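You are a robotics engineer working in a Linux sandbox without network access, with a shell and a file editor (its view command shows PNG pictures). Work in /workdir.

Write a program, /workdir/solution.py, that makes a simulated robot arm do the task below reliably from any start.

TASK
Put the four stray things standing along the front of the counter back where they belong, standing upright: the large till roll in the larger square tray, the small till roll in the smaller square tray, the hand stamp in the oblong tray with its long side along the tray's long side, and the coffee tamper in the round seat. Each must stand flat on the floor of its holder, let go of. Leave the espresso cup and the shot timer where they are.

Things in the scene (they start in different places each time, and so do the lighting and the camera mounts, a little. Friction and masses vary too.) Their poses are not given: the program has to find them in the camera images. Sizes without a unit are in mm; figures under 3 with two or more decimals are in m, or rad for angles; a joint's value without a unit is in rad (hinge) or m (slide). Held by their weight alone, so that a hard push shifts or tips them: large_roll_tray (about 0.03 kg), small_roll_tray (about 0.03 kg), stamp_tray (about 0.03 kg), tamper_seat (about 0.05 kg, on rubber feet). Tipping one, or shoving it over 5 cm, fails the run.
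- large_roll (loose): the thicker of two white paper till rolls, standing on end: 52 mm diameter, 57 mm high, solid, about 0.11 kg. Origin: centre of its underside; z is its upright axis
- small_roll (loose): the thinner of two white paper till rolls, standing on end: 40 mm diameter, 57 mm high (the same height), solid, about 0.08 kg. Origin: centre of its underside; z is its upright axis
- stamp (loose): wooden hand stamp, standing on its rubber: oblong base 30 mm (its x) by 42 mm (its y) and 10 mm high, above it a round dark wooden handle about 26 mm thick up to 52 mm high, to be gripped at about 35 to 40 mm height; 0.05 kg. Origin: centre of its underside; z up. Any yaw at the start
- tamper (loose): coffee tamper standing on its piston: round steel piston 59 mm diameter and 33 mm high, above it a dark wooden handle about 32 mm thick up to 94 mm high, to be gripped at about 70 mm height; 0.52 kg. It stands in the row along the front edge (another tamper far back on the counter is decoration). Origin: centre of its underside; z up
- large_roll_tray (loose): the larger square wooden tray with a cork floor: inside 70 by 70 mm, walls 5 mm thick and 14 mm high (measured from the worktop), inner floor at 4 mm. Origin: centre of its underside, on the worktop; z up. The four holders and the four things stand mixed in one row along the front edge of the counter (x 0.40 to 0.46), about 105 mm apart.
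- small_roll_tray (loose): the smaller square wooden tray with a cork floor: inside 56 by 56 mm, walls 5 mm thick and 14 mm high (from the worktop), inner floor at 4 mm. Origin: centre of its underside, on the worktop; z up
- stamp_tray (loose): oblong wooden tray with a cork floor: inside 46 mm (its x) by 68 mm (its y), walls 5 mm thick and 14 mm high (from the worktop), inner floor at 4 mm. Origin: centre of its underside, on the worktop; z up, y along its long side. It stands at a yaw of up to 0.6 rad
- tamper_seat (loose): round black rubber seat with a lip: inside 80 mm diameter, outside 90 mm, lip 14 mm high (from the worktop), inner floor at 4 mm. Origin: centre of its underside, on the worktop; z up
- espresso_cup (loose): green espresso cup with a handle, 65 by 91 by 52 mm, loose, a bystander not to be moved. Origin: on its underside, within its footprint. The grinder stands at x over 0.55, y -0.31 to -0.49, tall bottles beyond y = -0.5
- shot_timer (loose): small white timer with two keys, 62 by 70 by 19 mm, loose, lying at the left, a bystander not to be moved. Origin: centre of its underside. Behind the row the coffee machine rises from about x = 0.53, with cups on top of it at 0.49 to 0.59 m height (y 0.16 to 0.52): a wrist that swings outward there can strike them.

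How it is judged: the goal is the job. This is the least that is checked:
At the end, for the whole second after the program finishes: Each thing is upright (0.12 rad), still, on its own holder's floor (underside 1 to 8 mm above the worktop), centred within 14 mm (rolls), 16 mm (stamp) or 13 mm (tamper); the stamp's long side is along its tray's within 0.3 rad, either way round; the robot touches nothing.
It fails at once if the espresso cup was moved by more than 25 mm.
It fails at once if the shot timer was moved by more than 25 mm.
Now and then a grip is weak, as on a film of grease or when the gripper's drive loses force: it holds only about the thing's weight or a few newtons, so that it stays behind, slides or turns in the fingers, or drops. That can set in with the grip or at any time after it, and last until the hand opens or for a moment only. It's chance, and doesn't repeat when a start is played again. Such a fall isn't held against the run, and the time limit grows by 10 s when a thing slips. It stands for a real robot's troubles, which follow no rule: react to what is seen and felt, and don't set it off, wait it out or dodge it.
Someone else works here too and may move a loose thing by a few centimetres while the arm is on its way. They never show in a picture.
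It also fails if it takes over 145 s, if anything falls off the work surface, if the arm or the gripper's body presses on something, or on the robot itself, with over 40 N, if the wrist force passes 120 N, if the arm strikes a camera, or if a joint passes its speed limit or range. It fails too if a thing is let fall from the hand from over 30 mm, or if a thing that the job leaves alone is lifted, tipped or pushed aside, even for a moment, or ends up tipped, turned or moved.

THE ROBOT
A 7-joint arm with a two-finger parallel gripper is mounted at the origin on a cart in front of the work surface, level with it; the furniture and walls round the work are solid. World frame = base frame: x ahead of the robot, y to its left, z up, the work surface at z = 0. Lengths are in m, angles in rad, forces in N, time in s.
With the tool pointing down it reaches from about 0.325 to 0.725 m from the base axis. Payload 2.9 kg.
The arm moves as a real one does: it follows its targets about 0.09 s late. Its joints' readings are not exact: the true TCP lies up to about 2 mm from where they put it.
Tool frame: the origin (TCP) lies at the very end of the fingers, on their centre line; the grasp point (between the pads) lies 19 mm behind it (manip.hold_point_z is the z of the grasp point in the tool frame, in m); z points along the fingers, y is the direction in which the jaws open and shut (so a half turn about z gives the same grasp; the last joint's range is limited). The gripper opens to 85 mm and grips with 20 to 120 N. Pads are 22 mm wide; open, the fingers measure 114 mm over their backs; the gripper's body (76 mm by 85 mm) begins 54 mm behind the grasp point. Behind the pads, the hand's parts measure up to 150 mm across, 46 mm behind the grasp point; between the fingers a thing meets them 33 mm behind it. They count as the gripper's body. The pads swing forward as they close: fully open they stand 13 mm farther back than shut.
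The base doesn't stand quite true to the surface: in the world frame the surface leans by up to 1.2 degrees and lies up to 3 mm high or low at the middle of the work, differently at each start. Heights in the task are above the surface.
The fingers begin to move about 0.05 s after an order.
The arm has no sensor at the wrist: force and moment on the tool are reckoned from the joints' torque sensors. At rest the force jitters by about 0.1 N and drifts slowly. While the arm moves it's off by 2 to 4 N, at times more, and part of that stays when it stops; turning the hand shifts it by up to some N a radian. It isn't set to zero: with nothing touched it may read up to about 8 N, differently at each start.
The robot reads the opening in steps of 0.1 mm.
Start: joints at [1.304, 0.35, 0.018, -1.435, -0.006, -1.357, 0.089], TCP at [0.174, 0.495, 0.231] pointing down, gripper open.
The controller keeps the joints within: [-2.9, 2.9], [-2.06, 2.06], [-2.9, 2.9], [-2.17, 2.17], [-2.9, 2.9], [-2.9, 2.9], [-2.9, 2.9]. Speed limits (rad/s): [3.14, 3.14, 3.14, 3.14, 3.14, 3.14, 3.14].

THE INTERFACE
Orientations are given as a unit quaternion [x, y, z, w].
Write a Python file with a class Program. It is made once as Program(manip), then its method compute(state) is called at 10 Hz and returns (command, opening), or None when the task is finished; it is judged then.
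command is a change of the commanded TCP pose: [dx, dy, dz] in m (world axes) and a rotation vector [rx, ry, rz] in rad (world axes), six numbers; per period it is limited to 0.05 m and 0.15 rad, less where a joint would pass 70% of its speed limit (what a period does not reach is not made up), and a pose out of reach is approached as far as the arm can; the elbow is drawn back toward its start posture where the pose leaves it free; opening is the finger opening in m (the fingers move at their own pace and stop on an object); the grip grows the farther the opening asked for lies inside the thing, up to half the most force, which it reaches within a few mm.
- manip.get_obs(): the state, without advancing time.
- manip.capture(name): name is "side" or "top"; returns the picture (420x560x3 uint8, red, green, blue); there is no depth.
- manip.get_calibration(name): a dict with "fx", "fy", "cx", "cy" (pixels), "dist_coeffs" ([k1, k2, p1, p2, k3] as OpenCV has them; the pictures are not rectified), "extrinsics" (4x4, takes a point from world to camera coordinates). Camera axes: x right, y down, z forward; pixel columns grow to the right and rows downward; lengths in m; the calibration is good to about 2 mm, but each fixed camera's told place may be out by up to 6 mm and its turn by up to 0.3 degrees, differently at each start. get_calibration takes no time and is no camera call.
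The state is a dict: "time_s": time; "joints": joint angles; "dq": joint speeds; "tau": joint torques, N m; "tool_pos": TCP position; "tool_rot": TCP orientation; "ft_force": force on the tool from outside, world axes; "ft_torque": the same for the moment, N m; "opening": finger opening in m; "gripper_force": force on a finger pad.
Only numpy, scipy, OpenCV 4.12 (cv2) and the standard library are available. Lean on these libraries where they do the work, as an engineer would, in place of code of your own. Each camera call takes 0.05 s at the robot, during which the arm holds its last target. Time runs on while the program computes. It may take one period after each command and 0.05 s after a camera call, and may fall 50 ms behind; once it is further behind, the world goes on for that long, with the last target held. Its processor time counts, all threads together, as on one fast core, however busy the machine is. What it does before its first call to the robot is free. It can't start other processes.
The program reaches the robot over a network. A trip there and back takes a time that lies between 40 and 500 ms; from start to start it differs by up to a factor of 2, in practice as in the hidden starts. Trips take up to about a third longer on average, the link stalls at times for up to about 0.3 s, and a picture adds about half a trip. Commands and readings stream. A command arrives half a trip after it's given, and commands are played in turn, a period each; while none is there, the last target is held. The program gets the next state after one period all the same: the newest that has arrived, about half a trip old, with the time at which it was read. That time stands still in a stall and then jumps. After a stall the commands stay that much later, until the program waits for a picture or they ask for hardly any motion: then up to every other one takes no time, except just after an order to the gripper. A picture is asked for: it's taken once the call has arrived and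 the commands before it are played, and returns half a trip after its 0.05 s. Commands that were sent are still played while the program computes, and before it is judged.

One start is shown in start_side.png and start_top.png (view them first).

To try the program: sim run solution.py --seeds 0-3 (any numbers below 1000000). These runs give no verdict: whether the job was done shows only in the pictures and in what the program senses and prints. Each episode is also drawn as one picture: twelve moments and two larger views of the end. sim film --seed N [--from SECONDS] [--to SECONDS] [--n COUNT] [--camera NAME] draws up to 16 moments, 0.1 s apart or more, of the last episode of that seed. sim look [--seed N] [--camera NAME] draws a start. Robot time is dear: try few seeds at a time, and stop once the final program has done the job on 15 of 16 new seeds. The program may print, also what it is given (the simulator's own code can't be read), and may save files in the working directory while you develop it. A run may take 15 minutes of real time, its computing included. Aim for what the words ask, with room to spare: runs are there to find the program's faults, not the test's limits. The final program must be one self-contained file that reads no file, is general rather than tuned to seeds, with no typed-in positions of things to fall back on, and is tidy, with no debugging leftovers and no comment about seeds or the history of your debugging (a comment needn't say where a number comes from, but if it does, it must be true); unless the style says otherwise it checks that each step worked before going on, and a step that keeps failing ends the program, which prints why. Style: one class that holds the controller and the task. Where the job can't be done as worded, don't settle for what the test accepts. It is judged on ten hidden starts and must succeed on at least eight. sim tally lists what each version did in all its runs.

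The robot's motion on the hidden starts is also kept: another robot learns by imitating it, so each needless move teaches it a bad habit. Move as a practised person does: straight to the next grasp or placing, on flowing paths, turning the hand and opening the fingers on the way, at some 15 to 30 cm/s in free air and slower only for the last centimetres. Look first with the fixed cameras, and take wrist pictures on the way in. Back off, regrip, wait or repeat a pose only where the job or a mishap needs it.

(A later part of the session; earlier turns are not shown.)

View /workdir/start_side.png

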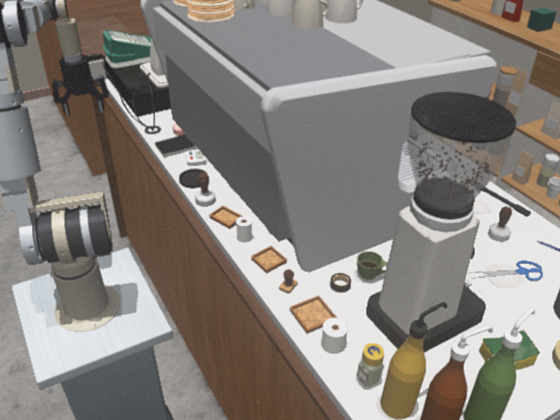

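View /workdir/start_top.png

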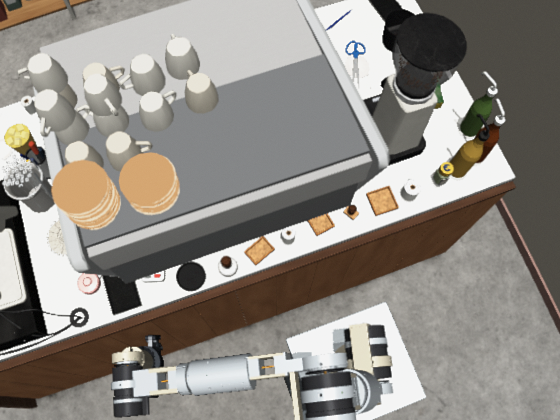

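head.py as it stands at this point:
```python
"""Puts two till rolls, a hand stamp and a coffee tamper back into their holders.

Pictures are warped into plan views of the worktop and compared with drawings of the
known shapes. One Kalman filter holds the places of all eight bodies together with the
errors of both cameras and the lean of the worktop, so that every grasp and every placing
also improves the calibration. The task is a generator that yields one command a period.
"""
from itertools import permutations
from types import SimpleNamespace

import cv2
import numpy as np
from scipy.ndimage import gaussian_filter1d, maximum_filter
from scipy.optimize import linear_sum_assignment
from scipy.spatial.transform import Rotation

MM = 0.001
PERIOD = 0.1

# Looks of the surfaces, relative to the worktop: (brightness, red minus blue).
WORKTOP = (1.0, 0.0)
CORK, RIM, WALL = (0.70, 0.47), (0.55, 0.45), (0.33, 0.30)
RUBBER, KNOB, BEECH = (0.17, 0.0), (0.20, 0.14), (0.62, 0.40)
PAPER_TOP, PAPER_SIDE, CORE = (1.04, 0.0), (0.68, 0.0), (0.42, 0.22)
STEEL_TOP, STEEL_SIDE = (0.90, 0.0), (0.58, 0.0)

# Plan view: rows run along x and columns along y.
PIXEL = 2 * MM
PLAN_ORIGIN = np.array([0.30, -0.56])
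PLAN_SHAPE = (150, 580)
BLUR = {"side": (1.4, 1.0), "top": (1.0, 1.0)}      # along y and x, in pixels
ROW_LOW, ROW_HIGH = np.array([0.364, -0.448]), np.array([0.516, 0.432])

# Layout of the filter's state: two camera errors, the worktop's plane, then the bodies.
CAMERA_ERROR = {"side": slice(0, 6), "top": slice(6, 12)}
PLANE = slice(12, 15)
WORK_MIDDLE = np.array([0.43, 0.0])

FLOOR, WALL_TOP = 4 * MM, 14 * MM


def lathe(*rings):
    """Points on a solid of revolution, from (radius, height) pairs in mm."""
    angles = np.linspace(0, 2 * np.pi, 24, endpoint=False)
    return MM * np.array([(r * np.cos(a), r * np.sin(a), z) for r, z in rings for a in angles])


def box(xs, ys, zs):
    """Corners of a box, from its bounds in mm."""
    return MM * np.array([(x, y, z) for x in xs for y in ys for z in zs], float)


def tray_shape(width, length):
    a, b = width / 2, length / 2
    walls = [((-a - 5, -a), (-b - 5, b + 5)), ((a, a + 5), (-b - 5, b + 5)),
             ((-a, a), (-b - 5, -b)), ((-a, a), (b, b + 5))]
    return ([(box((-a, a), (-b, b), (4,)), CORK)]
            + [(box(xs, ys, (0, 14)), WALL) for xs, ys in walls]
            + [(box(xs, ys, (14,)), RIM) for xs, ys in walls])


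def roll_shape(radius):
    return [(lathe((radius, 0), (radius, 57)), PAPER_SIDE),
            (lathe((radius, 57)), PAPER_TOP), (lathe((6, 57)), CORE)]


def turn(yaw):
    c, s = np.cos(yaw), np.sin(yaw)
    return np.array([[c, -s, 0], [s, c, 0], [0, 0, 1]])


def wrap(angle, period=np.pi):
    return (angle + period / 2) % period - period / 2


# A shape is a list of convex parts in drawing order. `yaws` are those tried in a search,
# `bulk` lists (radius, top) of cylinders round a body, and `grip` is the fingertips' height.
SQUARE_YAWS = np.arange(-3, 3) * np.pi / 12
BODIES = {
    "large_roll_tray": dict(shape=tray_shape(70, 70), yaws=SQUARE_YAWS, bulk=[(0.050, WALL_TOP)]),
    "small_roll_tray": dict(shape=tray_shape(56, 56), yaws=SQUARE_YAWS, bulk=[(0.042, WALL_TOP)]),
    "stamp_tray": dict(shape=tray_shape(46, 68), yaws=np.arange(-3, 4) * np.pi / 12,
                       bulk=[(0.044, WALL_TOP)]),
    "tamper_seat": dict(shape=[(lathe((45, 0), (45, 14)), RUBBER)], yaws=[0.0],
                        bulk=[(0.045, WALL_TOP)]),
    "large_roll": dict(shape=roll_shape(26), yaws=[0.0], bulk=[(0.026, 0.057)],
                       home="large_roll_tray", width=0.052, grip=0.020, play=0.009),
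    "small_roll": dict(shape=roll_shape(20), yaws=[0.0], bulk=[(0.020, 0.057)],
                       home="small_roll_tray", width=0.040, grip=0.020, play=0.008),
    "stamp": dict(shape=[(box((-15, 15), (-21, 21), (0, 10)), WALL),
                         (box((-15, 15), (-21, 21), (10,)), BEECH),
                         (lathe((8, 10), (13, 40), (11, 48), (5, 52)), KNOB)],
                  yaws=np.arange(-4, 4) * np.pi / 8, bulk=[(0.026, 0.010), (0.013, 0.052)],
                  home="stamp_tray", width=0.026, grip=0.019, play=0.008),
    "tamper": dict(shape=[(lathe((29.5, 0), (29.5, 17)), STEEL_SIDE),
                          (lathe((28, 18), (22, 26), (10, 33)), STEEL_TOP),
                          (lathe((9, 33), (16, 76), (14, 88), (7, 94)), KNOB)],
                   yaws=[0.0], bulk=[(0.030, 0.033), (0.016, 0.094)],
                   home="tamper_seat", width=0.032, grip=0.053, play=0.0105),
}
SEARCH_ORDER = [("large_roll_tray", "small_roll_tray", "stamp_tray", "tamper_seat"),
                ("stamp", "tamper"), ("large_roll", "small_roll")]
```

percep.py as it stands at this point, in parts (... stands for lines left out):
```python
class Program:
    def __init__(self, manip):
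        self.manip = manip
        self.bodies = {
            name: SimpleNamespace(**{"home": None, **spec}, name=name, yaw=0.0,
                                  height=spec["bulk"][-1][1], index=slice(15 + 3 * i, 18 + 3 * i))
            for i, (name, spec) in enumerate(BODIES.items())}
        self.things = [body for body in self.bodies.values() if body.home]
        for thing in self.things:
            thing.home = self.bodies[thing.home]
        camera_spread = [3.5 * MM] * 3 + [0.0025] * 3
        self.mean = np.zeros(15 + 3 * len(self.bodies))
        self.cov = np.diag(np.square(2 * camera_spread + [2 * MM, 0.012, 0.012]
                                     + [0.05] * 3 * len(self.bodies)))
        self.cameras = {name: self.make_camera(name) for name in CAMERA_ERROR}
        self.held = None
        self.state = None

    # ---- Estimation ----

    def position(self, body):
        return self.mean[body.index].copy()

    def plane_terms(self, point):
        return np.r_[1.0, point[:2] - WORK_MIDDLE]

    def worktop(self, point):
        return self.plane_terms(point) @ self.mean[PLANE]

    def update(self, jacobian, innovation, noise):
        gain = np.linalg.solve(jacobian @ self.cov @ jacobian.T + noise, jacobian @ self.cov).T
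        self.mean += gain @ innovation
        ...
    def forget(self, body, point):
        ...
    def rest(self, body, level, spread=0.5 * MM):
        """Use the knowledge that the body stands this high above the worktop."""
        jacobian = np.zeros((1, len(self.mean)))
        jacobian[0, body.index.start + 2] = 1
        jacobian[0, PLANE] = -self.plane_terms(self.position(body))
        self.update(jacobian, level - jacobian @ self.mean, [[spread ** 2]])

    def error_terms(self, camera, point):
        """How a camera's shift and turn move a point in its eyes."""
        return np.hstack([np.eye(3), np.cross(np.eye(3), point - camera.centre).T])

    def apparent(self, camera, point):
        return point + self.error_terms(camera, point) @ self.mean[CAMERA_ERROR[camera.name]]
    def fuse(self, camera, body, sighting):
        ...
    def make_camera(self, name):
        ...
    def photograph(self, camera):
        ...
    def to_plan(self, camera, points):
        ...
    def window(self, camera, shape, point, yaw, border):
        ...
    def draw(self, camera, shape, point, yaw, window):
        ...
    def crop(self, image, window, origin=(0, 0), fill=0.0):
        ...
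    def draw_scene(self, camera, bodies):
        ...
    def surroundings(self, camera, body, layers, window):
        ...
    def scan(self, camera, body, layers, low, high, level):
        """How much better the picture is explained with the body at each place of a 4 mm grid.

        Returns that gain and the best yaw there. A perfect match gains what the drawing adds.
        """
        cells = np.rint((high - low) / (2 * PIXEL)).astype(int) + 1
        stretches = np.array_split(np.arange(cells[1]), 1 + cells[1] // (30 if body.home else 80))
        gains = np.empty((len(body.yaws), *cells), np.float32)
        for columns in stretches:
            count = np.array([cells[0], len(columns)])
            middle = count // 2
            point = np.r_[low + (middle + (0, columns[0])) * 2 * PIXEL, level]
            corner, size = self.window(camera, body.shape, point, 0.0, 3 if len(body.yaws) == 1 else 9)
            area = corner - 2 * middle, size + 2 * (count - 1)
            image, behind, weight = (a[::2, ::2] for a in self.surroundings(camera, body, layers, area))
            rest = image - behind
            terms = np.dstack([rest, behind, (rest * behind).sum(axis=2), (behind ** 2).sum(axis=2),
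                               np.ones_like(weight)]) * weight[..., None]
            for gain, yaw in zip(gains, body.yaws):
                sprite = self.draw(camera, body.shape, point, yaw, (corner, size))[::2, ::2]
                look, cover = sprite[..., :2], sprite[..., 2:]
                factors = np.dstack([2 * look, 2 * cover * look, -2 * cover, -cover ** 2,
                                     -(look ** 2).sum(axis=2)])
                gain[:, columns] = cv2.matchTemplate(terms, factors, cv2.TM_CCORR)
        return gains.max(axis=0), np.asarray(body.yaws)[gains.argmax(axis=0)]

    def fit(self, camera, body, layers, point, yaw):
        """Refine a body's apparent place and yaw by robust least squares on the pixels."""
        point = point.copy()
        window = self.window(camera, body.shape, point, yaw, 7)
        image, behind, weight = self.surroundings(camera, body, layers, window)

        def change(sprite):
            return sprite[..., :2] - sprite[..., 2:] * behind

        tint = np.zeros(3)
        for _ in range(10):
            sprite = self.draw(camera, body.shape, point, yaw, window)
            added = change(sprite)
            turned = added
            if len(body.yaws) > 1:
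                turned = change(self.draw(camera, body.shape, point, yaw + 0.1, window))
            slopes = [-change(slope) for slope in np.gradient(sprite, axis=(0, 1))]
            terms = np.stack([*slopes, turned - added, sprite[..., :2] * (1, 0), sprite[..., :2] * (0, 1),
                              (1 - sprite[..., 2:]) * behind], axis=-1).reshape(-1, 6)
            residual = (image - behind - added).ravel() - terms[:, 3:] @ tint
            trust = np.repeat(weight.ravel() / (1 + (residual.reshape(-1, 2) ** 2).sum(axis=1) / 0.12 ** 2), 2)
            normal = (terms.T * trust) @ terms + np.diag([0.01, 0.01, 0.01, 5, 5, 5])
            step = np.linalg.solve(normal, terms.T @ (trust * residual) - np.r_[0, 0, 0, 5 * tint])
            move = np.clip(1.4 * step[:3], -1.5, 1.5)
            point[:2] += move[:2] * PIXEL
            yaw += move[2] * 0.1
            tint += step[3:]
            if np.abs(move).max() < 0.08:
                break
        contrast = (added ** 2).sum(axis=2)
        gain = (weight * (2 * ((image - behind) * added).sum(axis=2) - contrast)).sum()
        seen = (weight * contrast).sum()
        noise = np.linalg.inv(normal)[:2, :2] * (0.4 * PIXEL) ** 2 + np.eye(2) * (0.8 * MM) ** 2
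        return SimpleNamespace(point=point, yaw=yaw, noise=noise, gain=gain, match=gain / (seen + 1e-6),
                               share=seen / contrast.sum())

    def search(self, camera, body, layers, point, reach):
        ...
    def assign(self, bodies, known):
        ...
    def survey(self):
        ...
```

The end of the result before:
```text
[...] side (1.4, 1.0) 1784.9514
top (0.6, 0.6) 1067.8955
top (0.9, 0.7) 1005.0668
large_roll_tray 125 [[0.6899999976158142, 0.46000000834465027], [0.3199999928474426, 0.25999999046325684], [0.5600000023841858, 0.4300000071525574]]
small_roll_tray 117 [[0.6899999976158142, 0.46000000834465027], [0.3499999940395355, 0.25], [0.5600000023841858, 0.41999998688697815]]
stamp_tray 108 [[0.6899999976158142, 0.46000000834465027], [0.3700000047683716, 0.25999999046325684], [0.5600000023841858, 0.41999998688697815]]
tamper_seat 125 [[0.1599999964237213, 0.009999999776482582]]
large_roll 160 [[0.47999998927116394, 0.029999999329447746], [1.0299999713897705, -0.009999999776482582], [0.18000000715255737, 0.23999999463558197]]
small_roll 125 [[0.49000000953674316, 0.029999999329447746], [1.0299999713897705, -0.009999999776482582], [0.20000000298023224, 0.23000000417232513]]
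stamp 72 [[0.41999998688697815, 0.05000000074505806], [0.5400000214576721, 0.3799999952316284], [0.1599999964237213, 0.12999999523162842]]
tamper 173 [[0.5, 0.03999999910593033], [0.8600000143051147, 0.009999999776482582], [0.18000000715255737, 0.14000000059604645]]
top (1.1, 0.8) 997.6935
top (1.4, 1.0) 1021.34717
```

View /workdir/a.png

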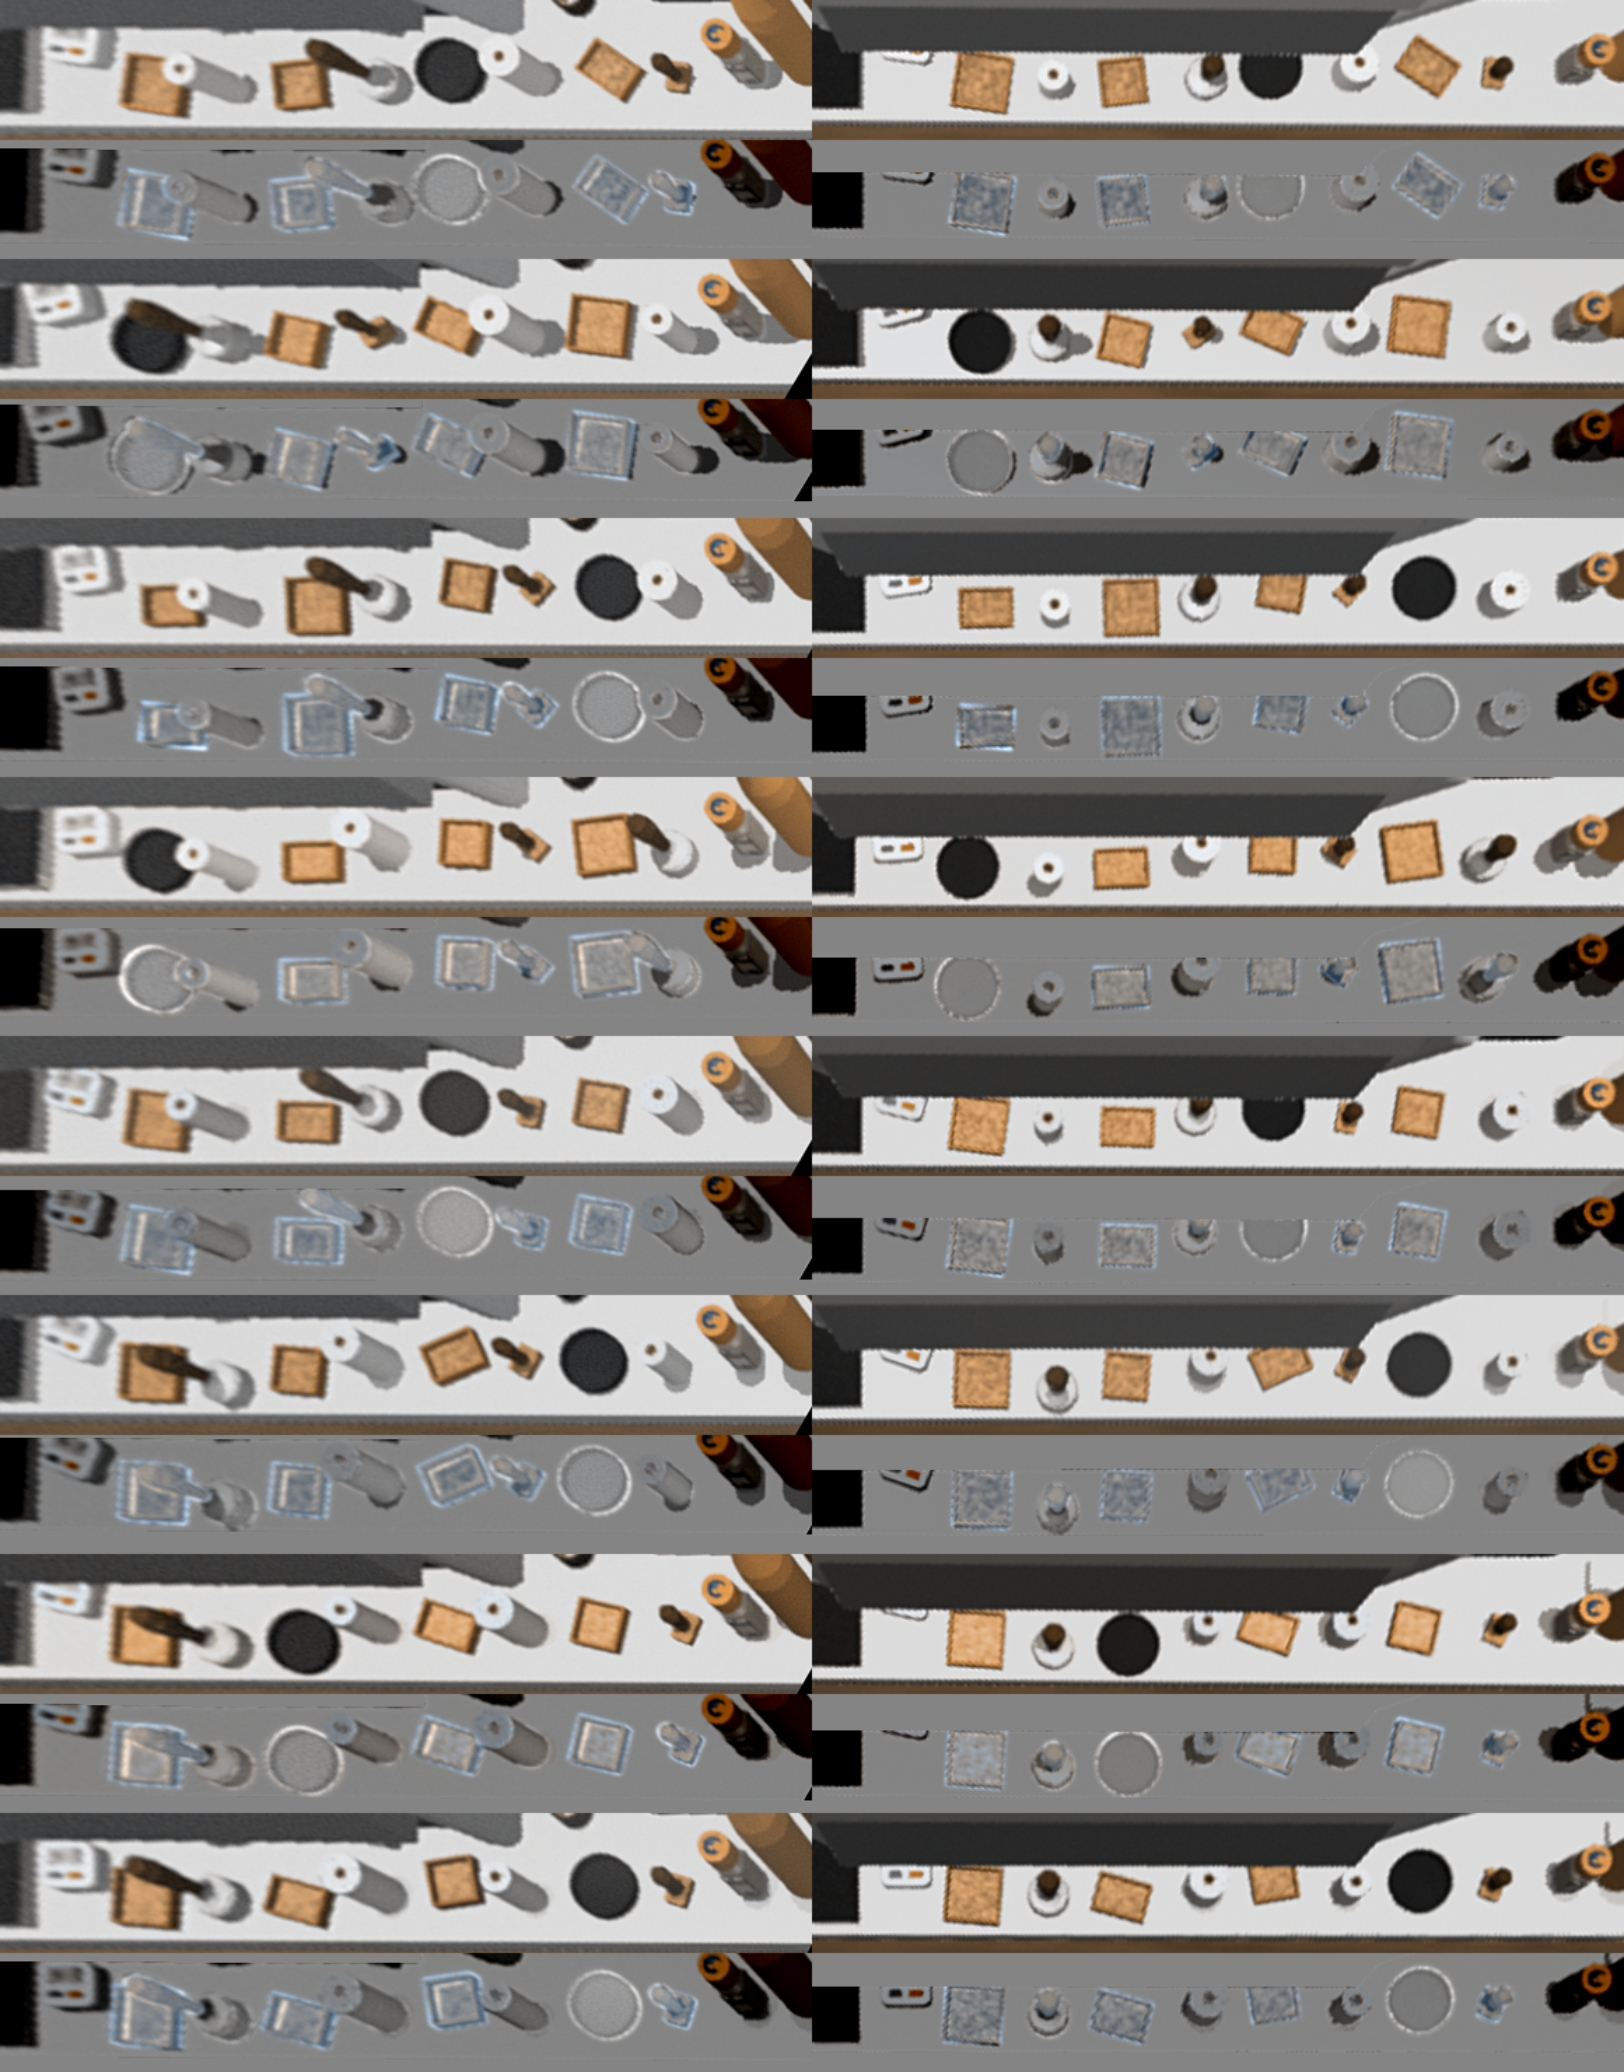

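```bash
cd /workdir; python3 - <<'E'
h=open('head.py').read(); s=open('percep.py').read()
h=h.replace('''CORK, RIM, WALL = (0.70, 0.47), (0.55, 0.45), (0.33, 0.30)
RUBBER, KNOB, BEECH = (0.17, 0.0), (0.20, 0.14), (0.62, 0.40)
PAPER_TOP, PAPER_SIDE, CORE = (1.04, 0.0), (0.68, 0.0), (0.42, 0.22)
STEEL_TOP, STEEL_SIDE = (0.90, 0.0), (0.58, 0.0)''','''CORK, RIM, WALL = (0.71, 0.45), (0.62, 0.39), (0.40, 0.24)
RUBBER, KNOB, BEECH = (0.21, 0.0), (0.23, 0.12), (0.58, 0.36)
PAPER_TOP, PAPER_SIDE, CORE = (1.03, 0.0), (0.61, 0.0), (0.30, 0.22)
STEEL_TOP, STEEL_SIDE = (0.86, 0.0), (0.55, 0.0)''').replace('"top": (1.0, 1.0)','"top": (0.9, 0.9)')
h=h.replace('from scipy.ndimage','from scipy import fft\nfrom scipy.ndimage')
h=h.replace('''FLOOR, WALL_TOP = 4 * MM, 14 * MM
''','''FLOOR, WALL_TOP = 4 * MM, 14 * MM

# Motion. A pose is (x, y, z, yaw) of the hand pointing down; at yaw 0 the jaws shut along y.
FAST, CARRY, NEAR, CREEP = 0.30, 0.25, 0.08, 0.01       # m/s
ACCELERATION = 0.7
TURN_RADIUS = 0.22          # metres of path that one radian of yaw counts for
INNER_REACH = 0.36
VIEW_YAW = 0.9              # the side camera looks between the fingers
MACHINE_FRONT, ROW_END = 0.53, -0.455
MAX_OPENING = 0.085
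CONTACT_FORCE, BUMP_FORCE = 4.0, 14.0
ATTEMPTS = 4
''')
h=h.replace('''def turn(yaw):''','''def hand_tiers(opening):
    """Boxes round fingers, knuckles and body: half sizes across and along the jaws, bottom, top."""
    return [(0.012, opening / 2 + 0.015, 0.0, 0.045),
            (0.020, max(opening / 2 + 0.033, 0.064), 0.042, 0.115),
            (0.043, 0.043, 0.072, 0.350)]


def hand_shape(opening):
    """Fingers, knuckles and body, drawn generously."""
    half = opening / 2 / MM
    parts = [box((-45, 45), (-48, 48), (68, 350))]
    for side in (-1, 1):
        parts.append(box((-15, 15), side * np.array([half - 4, half + 19]), (-4, 50)))
        parts.append(np.vstack([box((-22, 22), side * np.array([half - 4, half + 22]), (36,)),
                                box((-22, 22), (0, side * 78), (64, 115))]))
    return [(part, RUBBER) for part in parts]


def turn(yaw):''')
a=s.index("            rest = image - behind\n"); b=s.index("        return gains.max(axis=0), np")
s=s[:a]+'''            rest = image - behind
            terms = np.dstack([2 * rest, 2 * (behind + MISFIT * image), -2 * (rest * behind).sum(axis=2),
                               -(behind ** 2 + MISFIT * image ** 2).sum(axis=2),
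                               np.full_like(weight, -1 - MISFIT)]) * weight[..., None]
            padded = [fft.next_fast_len(n, real=True) for n in weight.shape]
            spectrum = fft.rfft2(terms.transpose(2, 0, 1), padded)
            for gain, yaw in zip(gains, body.yaws):
                sprite = self.draw(camera, body.shape, point, yaw, (corner, size))[::2, ::2]
                look, cover = sprite[..., :2], sprite[..., 2:]
                factors = np.dstack([look, cover * look, cover, cover ** 2, (look ** 2).sum(axis=2)])
                product = spectrum * fft.rfft2(factors.transpose(2, 0, 1), padded).conj()
                gain[:, columns] = fft.irfft2(product.sum(axis=0), padded)[:count[0], :count[1]]
'''+s[b:]
h=h.replace("ROW_LOW, ROW_HIGH =","MISFIT = 0.7                # extra weight on pixels that a body covers but doesn't explain\nROW_LOW, ROW_HIGH =")
s=s.replace('''        gain = (weight * (2 * ((image - behind) * added).sum(axis=2) - contrast)).sum()
''','''        misfit = ((image - behind - added) ** 2).sum(axis=2)
        gain = (weight * (((image - behind) ** 2).sum(axis=2) - (1 + MISFIT * sprite[..., 2] ** 2) * misfit)).sum()
''')
open('head.py','w').write(h);open('percep.py','w').write(s)
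E
export OMP_NUM_THREADS=1; python3 off.py t | grep -v -e tray -e stamp -e tamper
```

```text
data/p0_857.pkl 0.28186403899999996 [-1.5  0.3  0.2  0.5  0.7  1.5  1.5 -0.3 -0.2  0.  -1.3 -0.5  0.   1.1 10.6]
[[   7.2  208.7  135.5   51.6   -8.6  -44.4]
 [  81.8  175.9  202.9  125.5    5.1  -33.1]
 [  76.3  194.6  162.7  180.5    7.   -19.3]
 [ 453.4 -252.1 -186.  -387.2  -75.1  -38.6]]
[[ 41.   97.1  26.1  -3.6]
 [138.5 -69.9 -17.8   6.2]]
[[48.4 41.9  8.9  0.4]
 [59.  21.5 13.   2.5]]
      large_roll [ 440.  -168.5   -1.8] | res [-0.1 -0.1] sd [1. 1.] yaw 0.00 m 0.92 sh 1.00 | res [0.1 0.1] sd [1. 1.] yaw 0.00 m 0.96 sh 1.00
      small_roll [422.1 254.3   2.7] | res [0.4 0. ] sd [0.9 1. ] yaw 0.00 m 1.03 sh 1.00 | res [-0.5  0. ] sd [1. 1.] yaw 0.00 m 1.18 sh 1.00
[ 1.9 11.8  4.2  4.   4.2  2.5  3.9  4.2  2.1]
data/p1_560.pkl 0.26633569200000007 [-0.7  0.7  1.4  1.3 -0.1  0.9  0.8 -0.7 -0.6 -0.1 -0.5 -0.4  0.3  1.8 14.1]
[[  81.3  280.   133.7   90.3  -30.7  -20.9]
 [ 126.5  210.4  212.4  117.   -21.1   -6. ]
 [ 129.3  216.4  182.1  160.4  -12.3   -6.5]
 [ 626.5 -269.9 -328.9 -328.5    5.9   60.4]]
[[114.4  41.7  -7.5  -5.5]
 [-43.5  93.9  -5.  -11.4]]
[[46.9 16.7 -2.4 -8.4]
 [26.4 26.4  9.4 -2.4]]
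      large_roll [ 438.6 -157.2   -2. ] | res [ 0.3 -0.2] sd [0.9 1. ] yaw 0.00 m 0.98 sh 1.00 | res [-0.3  0.2] sd [1. 1.] yaw 0.00 m 1.01 sh 1.00
      small_roll [ 434.9 -379.9   -5.2] | res [ 0.  -0.5] sd [1.  1.1] yaw 0.00 m 0.93 sh 1.00 | res [-0.1  0.5] sd [1. 1.] yaw 0.00 m 0.94 sh 1.00
[ 1.9 11.8  4.3  3.9  4.1  2.2  3.9  4.2  2.1]
data/p2_814.pkl 0.26797287299999994 [ 0.2 -0.3 -1.9 -0.7  0.4 -2.  -0.   0.4  0.6 -0.2 -0.2  1.9 -0.4  1.  -2.8]
[[ -28.1  303.8   73.    17.6   56.9  -54. ]
 [  77.3  226.2  167.8   78.6   55.5  -35.6]
 [  70.   222.7  125.9  124.7   52.2  -30.9]
 [ 497.3 -108.4 -245.6 -381.6  -77.8 -110.5]]
[[ 34.6  92.6  31.6   1.6]
 [111.3 -54.4 -10.4  -2.2]]
[[36.1 50.8  6.6 -1.5]
 [57.6 31.4 15.8  0.8]]
      large_roll [ 427.7 -376.4    0.7] | res [ 0.1 -0. ] sd [1. 1.] yaw 0.00 m 1.08 sh 1.00 | res [-0.1  0. ] sd [1. 1.] yaw 0.00 m 1.41 sh 1.00
      small_roll [409.5 250.6  -1.1] | res [0.4 0. ] sd [0.9 1. ] yaw 0.00 m 1.11 sh 1.00 | res [-0.4  0. ] sd [1. 1.] yaw 0.00 m 1.22 sh 1.00
[ 1.9 11.6  4.3  3.9  4.2  2.1  3.9  4.1  2. ]
data/p3_435.pkl 0.2637198190000001 [ 1.8 -2.4 -1.1 -1.6 -0.6 -0.9 -1.7  2.4 -1.1  2.3  1.6 -0.3 -0.7 -1.5  4.5]
[[ -20.6  267.    86.1   85.3  -56.7  -55.6]
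 [  77.   195.8  138.2  160.7  -33.6  -37.6]
 [  70.5  198.3  185.2  130.4  -30.7  -31.7]
 [ 435.2 -344.1 -412.  -319.  -120.1 -120.5]]
[[ 60.2  83.4  -0.3  -1.3]
 [111.  -54.5  -7.9  -9.5]]
[[11.  11.7 -3.2 -4.1]
 [35.3  2.3  6.9  0.3]]
      large_roll [443.7  44.1  -0.6] | res [-0.2 -0.2] sd [0.9 1. ] yaw 0.00 m 0.25 sh 1.00 | res [0.2 0.2] sd [1.  1.1] yaw 0.00 m 1.58 sh 0.99
      small_roll [408.7 256.1   0.5] | res [-0.2  0.2] sd [0.9 0.9] yaw 0.00 m 0.65 sh 1.00 | res [ 0.3 -0.3] sd [1.  1.1] yaw 0.00 m 1.50 sh 1.00
[ 1.9 11.6  4.3  3.8  4.   2.2  3.8  4.1  2. ]
data/p4_56.pkl 0.26011861000000014 [ 1.4 -0.3  1.4 -0.2 -1.   2.2 -1.3  0.4 -1.1  1.3  1.3 -3.1  0.1 -0.9 -0.3]
[[  20.6  199.3  127.6   32.3   11.1  -36.6]
 [  72.3  174.3  135.9  172.8   16.9  -28.4]
 [  71.6  185.6  187.   122.4   18.3  -13. ]
 [ 406.  -284.5 -213.8 -391.5   -0.2  -24.3]]
[[ 24.2  86.2  55.2  18. ]
 [114.9 -13.7  11.   15.4]]
[[48.8 47.2  6.5 -2.8]
 [68.4 32.9 15.8  0.7]]
      large_roll [ 433.2 -380.7    0.2] | res [ 0.4 -0.1] sd [1. 1.] yaw 0.00 m 1.12 sh 1.00 | res [-0.4  0.1] sd [1. 1.] yaw 0.00 m 1.66 sh 1.00
      small_roll [420.5 261.1   0.2] | res [-0.   0.5] sd [0.9 1. ] yaw 0.00 m 1.13 sh 1.00 | res [ 0.  -0.6] sd [1.  1.1] yaw 0.00 m 1.61 sh 1.00
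[ 1.9 11.8  4.4  3.9  4.2  2.5  3.8  4.   2.2]
data/p5_439.pkl 0.26499368099999976 [ 0.5  1.8  1.1  1.9 -0.5 -1.7 -0.5 -1.8  0.6 -2.   0.2  1.5  0.6  0.8  0.8]
[[ -17.1  273.8   80.1   94.2   14.6  -10.7]
 [  72.4  233.6  181.4  147.8    9.9   -1.8]
 [  68.6  225.1  135.9  173.4   12.9   20.7]
 [ 488.3  -55.5 -295.8 -205.9 -162.6 -159.4]]
[[ 19.4  93.2 -14.9 -11.1]
 [101.4 -28.6  -3.5  -9.4]]
[[ 42.4  17.9  -8.3 -13.4]
 [ 30.6  34.3   1.   -5.5]]
      large_roll [445.   41.2   0.6] | res [-0.1 -0. ] sd [0.9 1. ] yaw 0.00 m 0.92 sh 1.00 | res [0.1 0. ] sd [1. 1.] yaw 0.00 m 1.55 sh 1.00
      small_roll [ 436.3 -374.9    0.2] | res [-0. -0.] sd [1. 1.] yaw 0.00 m 1.05 sh 1.00 | res [0. 0.] sd [1. 1.] yaw 0.00 m 1.46 sh 1.00
[ 1.9 11.5  4.4  4.   4.2  2.5  3.9  4.2  2.1]
data/p6_495.pkl 0.2612903110000002 [ 0.  -0.3  1.9  0.8 -0.5  1.8  0.2  0.2 -1.5  1.3  0.2 -1.8  0.1  0.6 19.7]
[[  44.4  257.4   39.8   83.1   -2.2  -50.8]
 [ 125.8  207.6  183.1  118.4   -3.6  -37.2]
 [ 123.   203.9  125.6  157.7   18.3  -30.6]
 [ 576.7 -187.7 -447.4 -376.7 -102.9 -120.4]]
[[ 26.9 100.1  12.7  -0. ]
 [109.1 -73.7   3.4  -7.5]]
[[62.8 34.2 15.  -4. ]
 [44.2 51.6 20.3 -0.5]]
      large_roll [ 439.9 -161.    -3.1] | res [-0.2 -0.1] sd [1. 1.] yaw 0.00 m 1.31 sh 1.00 | res [0.2 0.1] sd [1.  1.1] yaw 0.00 m 1.80 sh 1.00
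      small_roll [437.6  39.    0.9] | res [-0.1 -0. ] sd [0.9 1. ] yaw 0.00 m 1.35 sh 1.00 | res [0.2 0. ] sd [1. 1.] yaw 0.00 m 1.68 sh 1.00
[ 1.9 11.8  4.3  4.   4.2  2.5  3.9  4.1  2.2]
data/p7_765.pkl 0.266559902 [-2.   0.1 -0.   0.7  0.9  0.7  2.  -0.1 -0.2  0.  -1.6  0.6 -0.1  2.2 16. ]
[[ -11.4  311.1   71.    56.8   12.9    3.2]
 [  84.4  236.7  138.6  168.9   20.    16.7]
 [  80.6  233.4  198.   124.    36.    10.4]
 [ 542.2  -50.4 -349.7 -246.8  -93.2 -175.8]]
[[ 28.2  97.1  15.3   9.5]
 [128.  -44.  -35.4   2.8]]
[[68.7 31.4 16.  -0. ]
 [50.8 53.4 18.8  2.5]]
      large_roll [432.4  39.6   0.5] | res [ 0.1 -0.2] sd [0.9 1. ] yaw 0.00 m 1.39 sh 1.00 | res [-0.1  0.2] sd [1. 1.] yaw 0.00 m 1.78 sh 1.00
      small_roll [ 429.6 -163.9   -2.8] | res [-0.2 -0.1] sd [1. 1.] yaw 0.00 m 1.44 sh 1.00 | res [0.2 0.1] sd [1.  1.1] yaw 0.00 m 1.85 sh 1.00
[ 1.9 11.7  4.2  4.   4.2  2.5  3.9  4.2  2. ]
```

```bash
cd /workdir; sed -i 's/(1.03, 0.0), (0.61, 0.0)/(1.03, 0.0), (0.69, 0.0)/' head.py
python3 - <<'E'
s=open('percep.py').read()
s=s.replace('''        self.held = None
        self.state = None
''','''        self.state = None
        self.pose = None            # the commanded pose
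        self.opening = MAX_OPENING
        self.held = None
        self.held_at = None         # the hand's pose for which the held thing's estimate is valid
        self.grip_width = None
        self.steps = self.run()

    def compute(self, state):
        self.state = state
        try:
            return next(self.steps, None)
        except RuntimeError as reason:
            print(f"Stopped: {reason}")
            return None
''')
s=s.replace('name=name, yaw=0.0,','name=name, yaw=0.0, level=0.0,\n                                  handled=False, lost=False, seated=False,')
s=s.replace('''    def error_terms(''','''    def transform(self, body, matrix, shift, noise):
        """Move the body's estimate by a known affine map."""
        transition = np.eye(len(self.mean))
        transition[body.index, body.index] = matrix
        self.mean = transition @ self.mean
        self.mean[body.index] += shift
        self.cov = transition @ self.cov @ transition.T
        self.cov[body.index, body.index] += noise

    def centre_in_jaws(self, body, pose):
        jaw = turn(pose[3])[:, 1]
        along = np.outer(jaw, jaw)
        self.transform(body, np.eye(3) - along, along @ pose[:3], (along + 0.5 * np.eye(3)) * MM ** 2)

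    def carry_along(self, pose):
        """Bring the held thing's estimate up to the hand's pose."""
        angle = pose[3] - self.held_at[3]
        self.transform(self.held, turn(angle), pose[:3] - turn(angle) @ self.held_at[:3],
                       np.eye(3) * (0.6 * MM) ** 2)
        self.held.yaw += angle
        self.held_at = pose.copy()

    def error_terms(''')
open('percep.py','w').write(s)
E
cat > task.py <<'E'

    def mask_hand(self, camera):
        pose = self.measured_pose()
        shape, point = hand_shape(self.state["opening"]), self.apparent(camera, pose[:3])
        covered = np.zeros(PLAN_SHAPE, np.float32)
        for part, _ in shape:
            pixels = self.to_plan(camera, part @ turn(pose[3]).T + point)
            cv2.fillConvexPoly(covered, cv2.convexHull(np.rint(pixels[:, ::-1]).astype(np.int32)), 1.0)
        camera.weight = camera.open_worktop * (1 - covered)

    def track(self, camera, body, layers):
        """Check one standing body against a new picture; True if it is no longer where it was."""
        expected = self.apparent(camera, self.position(body))
        here = self.fit(camera, body, layers, expected, body.yaw)
        if here.share < 0.3:
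            return False
        best = self.search(camera, body, layers, expected, 0.06)
        if best.gain < here.gain + 0.1 * abs(here.gain) or best.match < 0.4:
            best = here
        shift = np.linalg.norm(best.point - expected)
        self.note(body, expected, here, best)
        body.lost = best.match < 0.2
        if body.lost:
            return False
        moved = shift > (0.012 if body.handled else 0.005)
        if moved:
            self.forget(body, self.position(body) + best.point - expected)
            self.rest(body, body.level)
        if moved or body.handled:
            self.fuse(camera, body, best)
            body.yaw, body.handled = best.yaw, False
        return moved

    def note(self, *a):
        pass

    def look(self):
        """Check everything with the side camera, which sees past the arm."""
        camera = self.cameras["side"]
        self.photograph(camera)
        self.state = self.manip.get_obs()
        self.mask_hand(camera)
        if self.held:
            self.carry_along(self.measured_pose())
        layers = self.draw_scene(camera, self.bodies.values())
        for body in self.bodies.values():
            if body is not self.held and self.track(camera, body, layers):
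                print(f"The {body.name} has moved.")
                layers = self.draw_scene(camera, self.bodies.values())
        if self.held:
            e = self.apparent(camera, self.position(self.held))
            f = self.fit(camera, self.held, layers, e, self.held.yaw)
            self.note(self.held, e, f, f)

    # ---- Planning ----

    def cylinders(self, but=None):
        """Rows of (x, y, radius, top) round all standing bodies."""
        return np.array([(*self.position(body)[:2], radius, self.position(body)[2] + top)
                         for body in self.bodies.values() if body not in (but, self.held)
                         for radius, top in body.bulk])

    def gaps(self, pose, half_sizes, cylinders):
        """Level distances from a rectangle at the pose to the cylinders."""
        local = (cylinders[:, :2] - pose[:2]) @ turn(pose[3])[:2, :2]
        return np.linalg.norm(np.maximum(np.abs(local) - half_sizes, 0), axis=1) - cylinders[:, 2]

    def crowding(self, pose, opening, thing):
        """How far the hand at a grasp or placing comes within its margins."""
        cylinders, worst = self.cylinders(thing), 0.0
        for *half_sizes, bottom, _ in hand_tiers(opening):
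            extent = np.abs(turn(pose[3])[:2, :2]) @ half_sizes
            room = np.maximum(self.gaps(pose, half_sizes, cylinders), 2 * (pose[2] + bottom - cylinders[:, 3]))
            worst = max(worst, 0.012 - room.min(), pose[0] + extent[0] + 0.015 - MACHINE_FRONT,
                        ROW_END - pose[1] + extent[1])
        return worst

    def grasp_opening(self, thing):
        return min(thing.width + 0.036, MAX_OPENING)

    def release_opening(self, thing):
        return thing.width + 0.024

    def needed_turn(self, thing):
        return wrap(thing.home.yaw - thing.yaw) if len(thing.yaws) > 1 else 0.0

    def grasp_pose(self, thing):
        """The grasp whose yaw leaves room at both ends of the job and lets the camera see."""
        grasp = self.position(thing) + (0, 0, thing.grip)
        placing = self.position(thing.home) + (0, 0, FLOOR + thing.grip)
        angle = self.needed_turn(thing)

        def cost(yaw):
            return (200 * self.crowding(np.r_[grasp, yaw], self.grasp_opening(thing), thing)
                    + 200 * self.crowding(np.r_[placing, yaw + angle], self.release_opening(thing), thing)
                    + (yaw + angle / 2 - VIEW_YAW) ** 2 / 2 + 0.2 * (yaw - self.pose[3]) ** 2)

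        return np.r_[grasp, min(np.arange(-1.2, 1.81, 0.1) - angle / 2, key=cost)]

    def placing_pose(self):
        """The hand's pose that stands the held thing in the middle of its holder."""
        thing = self.held
        offset = self.position(thing) - self.held_at[:3]
        seat = self.position(thing.home) + (0, 0, FLOOR)
        angle = self.needed_turn(thing)
        angles = [angle, angle - np.sign(angle) * np.pi] if len(thing.yaws) > 1 else np.arange(-15, 16) * 0.1

        def pose(angle):
            return np.r_[seat - turn(angle) @ offset, self.held_at[3] + angle]

        return pose(min(angles, key=lambda a: 200 * self.crowding(pose(a), self.release_opening(thing), thing)
                        + a ** 2 + 100 * (abs(pose(a)[3]) > 2.1)))

    def safe_height(self, pose, cylinders):
        """The lowest height at which the hand and its load pass over everything at this place."""
        height = -np.inf
        for *half_sizes, bottom, _ in hand_tiers(max(self.opening, self.state["opening"])):
            near = self.gaps(pose, half_sizes, cylinders) < 0.015
            height = cylinders[near, 3].max(initial=height + bottom - 0.018) + 0.018 - bottom
        if self.held:
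            near = self.gaps(pose, 0.0, cylinders) < self.held.bulk[0][0] + 0.015
            hanging = self.held_at[2] - self.position(self.held)[2]
            height = max(height, cylinders[near, 3].max(initial=-np.inf) + hanging + 0.022)
        return height

    def route(self, goal, lift):
        """Poses of a way that rises by the lift, arches over what is between and ends at the goal."""
        poses = np.linspace(self.pose, goal, 41)
        radius = np.linalg.norm(poses[1:-1, :2], axis=1, keepdims=True)
        poses[1:-1, :2] *= np.maximum(INNER_REACH / radius, 1)
        cylinders = self.cylinders()
        heights = np.array([self.safe_height(pose, cylinders) for pose in poses])
        heights[0] = max(heights[0], self.pose[2] + lift)
        heights[-1] = max(heights[-1], goal[2])
        start = 0
        while start < len(poses) - 1:
            slopes = (heights[start + 1:] - heights[start]) / np.arange(1, len(poses) - start)
            end = start + 1 + slopes.argmax()
            poses[start:end + 1, 2] = np.linspace(heights[start], heights[end], end + 1 - start)
            start = end
        return [*poses, goal]

    def next_thing(self, things):
        """The first thing of the order with the least travel and the least lifting over others."""
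        def cost(order):
            places = {thing.name: self.position(thing) for thing in self.things}
            hand, total = self.pose[:3], 0.0
            for thing in order:
                start, end = places.pop(thing.name), self.position(thing.home)
                passed = [self.bodies[name].height for name, place in places.items()
                          if (place[1] - start[1]) * (place[1] - end[1]) < 0]
                total += np.linalg.norm(start - hand) + 5 * max(passed, default=0.0)
                hand = places[thing.name] = end
            return total

        return min(permutations(things), key=cost)[0]

    # ---- Control ----

    def measured_pose(self):
        axis = Rotation.from_quat(self.state["tool_rot"]).apply([1, 0, 0])
        return np.r_[self.state["tool_pos"], np.arctan2(axis[1], axis[0])]

    def command(self, pose):
        step, self.pose = pose - self.pose, np.array(pose)
        return np.r_[step[:3], 0, 0, step[3]], self.opening

    def timed(self, waypoints, speed, end_speed=0.0, slow_stretch=0.0):
        """One pose per period along the waypoints, with rounded corners and bounded acceleration."""
        scale = np.array([1, 1, 1, TURN_RADIUS])
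        points = np.array([self.pose, *waypoints]) * scale
        marks = np.r_[0, np.cumsum(np.linalg.norm(np.diff(points, axis=0), axis=1) + 1e-9)]
        even = np.linspace(0, marks[-1], int(marks[-1] / (2 * MM)) + 4)
        path = np.stack([np.interp(even, marks, column) for column in points.T], axis=1)
        path = np.pad(path, ((30, 30), (0, 0)), "reflect", reflect_type="odd")
        path = gaussian_filter1d(path, 7, axis=0)[30:-30]
        lengths = np.linalg.norm(np.diff(path, axis=0), axis=1) + 1e-9
        marks = np.r_[0, np.cumsum(lengths)]
        bend = np.linalg.norm(np.gradient(np.gradient(path, marks, axis=0), marks, axis=0), axis=1)
        limit = np.minimum(speed, np.sqrt(ACCELERATION / (bend + 1e-6)))
        limit = np.where(marks[-1] - marks < slow_stretch, np.minimum(limit, NEAR), limit)
        limit[0], limit[-1] = 0.0, end_speed
        speeds = np.sqrt((limit ** 2 + 2 * ACCELERATION * np.abs(marks - marks[:, None])).min(axis=1))
        times = np.r_[0, np.cumsum(2 * lengths / (speeds[1:] + speeds[:-1]))]
        ticks = np.linspace(0, times[-1], int(np.ceil(times[-1] / PERIOD)) + 1)[1:]
        return np.stack([np.interp(ticks, times, column) for column in path.T], axis=1) / scale

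    def grip_lost(self):
        return self.held is not None and self.state["opening"] < self.grip_width - 0.008

    def follow(self, poses, force_limit=np.inf):
        """Play the poses; False if the grip is lost or something pushes the hand up."""
        unloaded = self.state["ft_force"][2]
        previous = self.pose
        for pose in poses:
            if self.state["ft_force"][2] - unloaded > force_limit:
                yield self.command(self.measured_pose() + (0, 0, 0.001, 0))
                return False
            if self.grip_lost():
                for share in (0.6, 0.4):
                    previous, pose = self.pose, self.pose + share * (self.pose - previous)
                    yield self.command(pose)
                return False
            previous = self.pose
            yield self.command(pose)
        return True

    def set_fingers(self, opening):
        """Order an opening and wait until the fingers have got there or stand on something."""
        self.opening, before = opening, self.state
        start = before
        while self.state["time_s"] < start["time_s"] + 3.0:
            yield self.command(self.pose)
            now = self.state
            if abs(now["opening"] - opening) < 0.006:
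                return
            if now["time_s"] > before["time_s"] + 0.05:
                if (abs(now["opening"] - before["opening"]) < 0.0006
                        and abs(now["opening"] - start["opening"]) > 0.005):
                    return
                before = now

    # ---- The task ----

    def line_up(self, target):
        """Waypoints that come over the target, if the hand isn't yet, and go straight down."""
        above = np.r_[target[:2], self.pose[2], target[3]]
        if np.linalg.norm((above - self.pose) * (1, 1, 1, 0.05)) < 0.005:
            return [(above + (above + target) / 2) / 2, target]
        return [above, target]

    def fetch(self, thing):
        """Grasp the thing; False if that didn't work."""
        def hover():
            return self.grasp_pose(thing) + (0, 0, thing.height - thing.grip + 0.03, 0)

        way = self.timed(self.route(hover(), 0.0), FAST)
        yield from self.follow(way[:4])
        self.opening = self.grasp_opening(thing)
        yield from self.follow(way[4:])
        self.look()
        if thing.lost:
            print(f"The {thing.name} is not to be seen.")
            return False
        grasp = self.grasp_pose(thing)
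        if not (yield from self.follow(self.timed(self.line_up(grasp), CARRY, slow_stretch=0.03), BUMP_FORCE)):
            print(f"The fingers ran into something on the way to the {thing.name}.")
            return False
        yield from self.set_fingers(thing.width - 0.016)
        self.grip_width = self.state["opening"]
        if abs(self.grip_width - thing.width) > 0.007:
            print(f"The grasp of the {thing.name} is {self.grip_width / MM:.0f} mm wide.")
            yield from self.set_fingers(self.grasp_opening(thing))
            return False
        self.held, self.held_at = thing, self.measured_pose()
        self.centre_in_jaws(thing, self.held_at)
        return True

    def deliver(self):
        """Carry the held thing to its holder and set it down; False if that didn't work."""
        thing = self.held
        hover = self.placing_pose() + (0, 0, 0.032, 0)
        if not (yield from self.follow(self.timed(self.route(hover, 0.035), CARRY))):
            return False
        self.look()
        if self.grip_lost():
            return False
        target = self.placing_pose()
        way = self.timed(self.line_up(target + (0, 0, 0.003, 0)), NEAR, CREEP)
        creep = [way[-1] - (0, 0, CREEP * PERIOD * i, 0) for i in range(1, 13)]
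        if (yield from self.follow([*way, *creep], CONTACT_FORCE)):
            print(f"The {thing.name} met no floor.")
        if self.grip_lost():
            return False
        touch = self.measured_pose()
        print('touch', thing.name, (touch - target) * 1000)
        self.carry_along(touch)
        thing.level, thing.handled = FLOOR, True
        thing.seated = abs(touch[2] - target[2]) < 0.006
        if thing.seated:
            self.rest(thing, FLOOR, 1.5 * MM)
        self.held = None
        yield from self.set_fingers(self.release_opening(thing))
        return True

    def is_home(self, thing):
        offset = np.linalg.norm((self.position(thing) - self.position(thing.home))[:2])
        return thing.seated and not thing.lost and offset < thing.play and abs(self.needed_turn(thing)) < 0.2

    def withdraw(self):
        goal = self.pose.copy()
        goal[2] = max(goal[2], self.safe_height(goal, self.cylinders()) + 0.03)
        yield from self.follow(self.timed([goal], FAST))

    def run(self):
        self.pose = self.measured_pose()
        self.survey()
        tries = dict.fromkeys(BODIES, 0)
        while stray := [thing for thing in self.things if not self.is_home(thing)]:
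            thing = self.next_thing(stray)
            tries[thing.name] += 1
            if tries[thing.name] > ATTEMPTS:
                raise RuntimeError(f"the {thing.name} is not in its holder after {ATTEMPTS} attempts")
            if (yield from self.fetch(thing)) and not (yield from self.deliver()):
                print(f"The {thing.name} slipped from the fingers.")
                raise RuntimeError("slip")
            if all(map(self.is_home, self.things)):
                yield from self.withdraw()
                self.look()
        print("All four things stand in their holders.")
E
cat > devtail.py <<'E'


import pickle, time, os
_P = Program
class Spy:
    def __init__(s, m, rec): s.m, s.rec = m, rec
    def get_calibration(s, n):
        c = s.m.get_calibration(n); s.rec['cal'][n] = c; return c
    def capture(s, n):
        i = s.m.capture(n); s.rec['calls'].append(('capture', i)); return i
    def get_obs(s):
        o = s.m.get_obs(); s.rec['calls'].append(('obs', o)); return o
class Program(_P):
    def __init__(s, m):
        np.set_printoptions(precision=1, suppress=True, linewidth=200)
        s.rec = dict(cal={}, calls=[], log=[], notes=[])
        super().__init__(Spy(m, s.rec))
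    def look(s, *a, **k):
        t = time.process_time(); r = super().look(*a, **k)
        s.rec['notes'].append('look t=%.1f cpu=%.2f cmd-meas %s' % (s.state['time_s'], time.process_time()-t, (s.pose-s.measured_pose())*1000))
        return r
    def compute(s, st):
        s.rec['calls'].append(('state', st))
        try: r = super().compute(st)
        except Exception:
            import traceback; print(traceback.format_exc()); r = None
        s.rec['log'].append((st, s.pose.copy(), s.opening, s.held.name if s.held else None))
        if r is None:
            key = '%04d' % (abs(s.rec['cal']['side']['extrinsics'][0][3]) * 1e7 % 1e4)
            print('rec', key, 'offsets', {t.name: ((s.position(t)-s.position(t.home))[:2]*1000).round(1).tolist() for t in s.things}, 'yaw %.2f' % s.needed_turn(s.bodies['stamp']))
            pickle.dump(s.rec, open('/workdir/data/r%s.pkl' % key, 'wb'))
        return r
E
cat > build.sh <<'E'
cat head.py percep.py task.py > solution.py; cat solution.py devtail.py > dev.py
E
sh build.sh; sed -i 's/body not in (but, self.held)/body is not but and body is not self.held/' task.py; sh build.sh; sim run dev.py --seeds 0-0 --film
```

```text
seed 0: ran (31.48 s, 1.01 s of it while the program computed)
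  peaks (forces smoothed over 0.04 s; joint_speed as a share of its limit): {'wrist_N': 18.76, 'joint_speed': 0.4}
  printed:
    touch small_roll [ 2.2 -0.9 -0.2 -0.5]
    touch tamper [ 2.7 -0.7  0.  -1.5]
    The stamp_tray has moved.
    touch stamp [ 1.6 -1.3 -0.2  1.6]
    The stamp_tray has moved.
    touch large_roll [ 2.4 -1.3 -0.   1.5]
    All four things stand in their holders.
    rec 5401 offsets {'large_roll': [3.9, -0.9], 'small_roll': [2.8, -0.8], 'stamp': [-1.9, -5.6], 'tamper': [2.1, 1.3]} yaw -0.07
seed 0 drawn, picture: /workdir/pics/film_10_0.png
1 run
```

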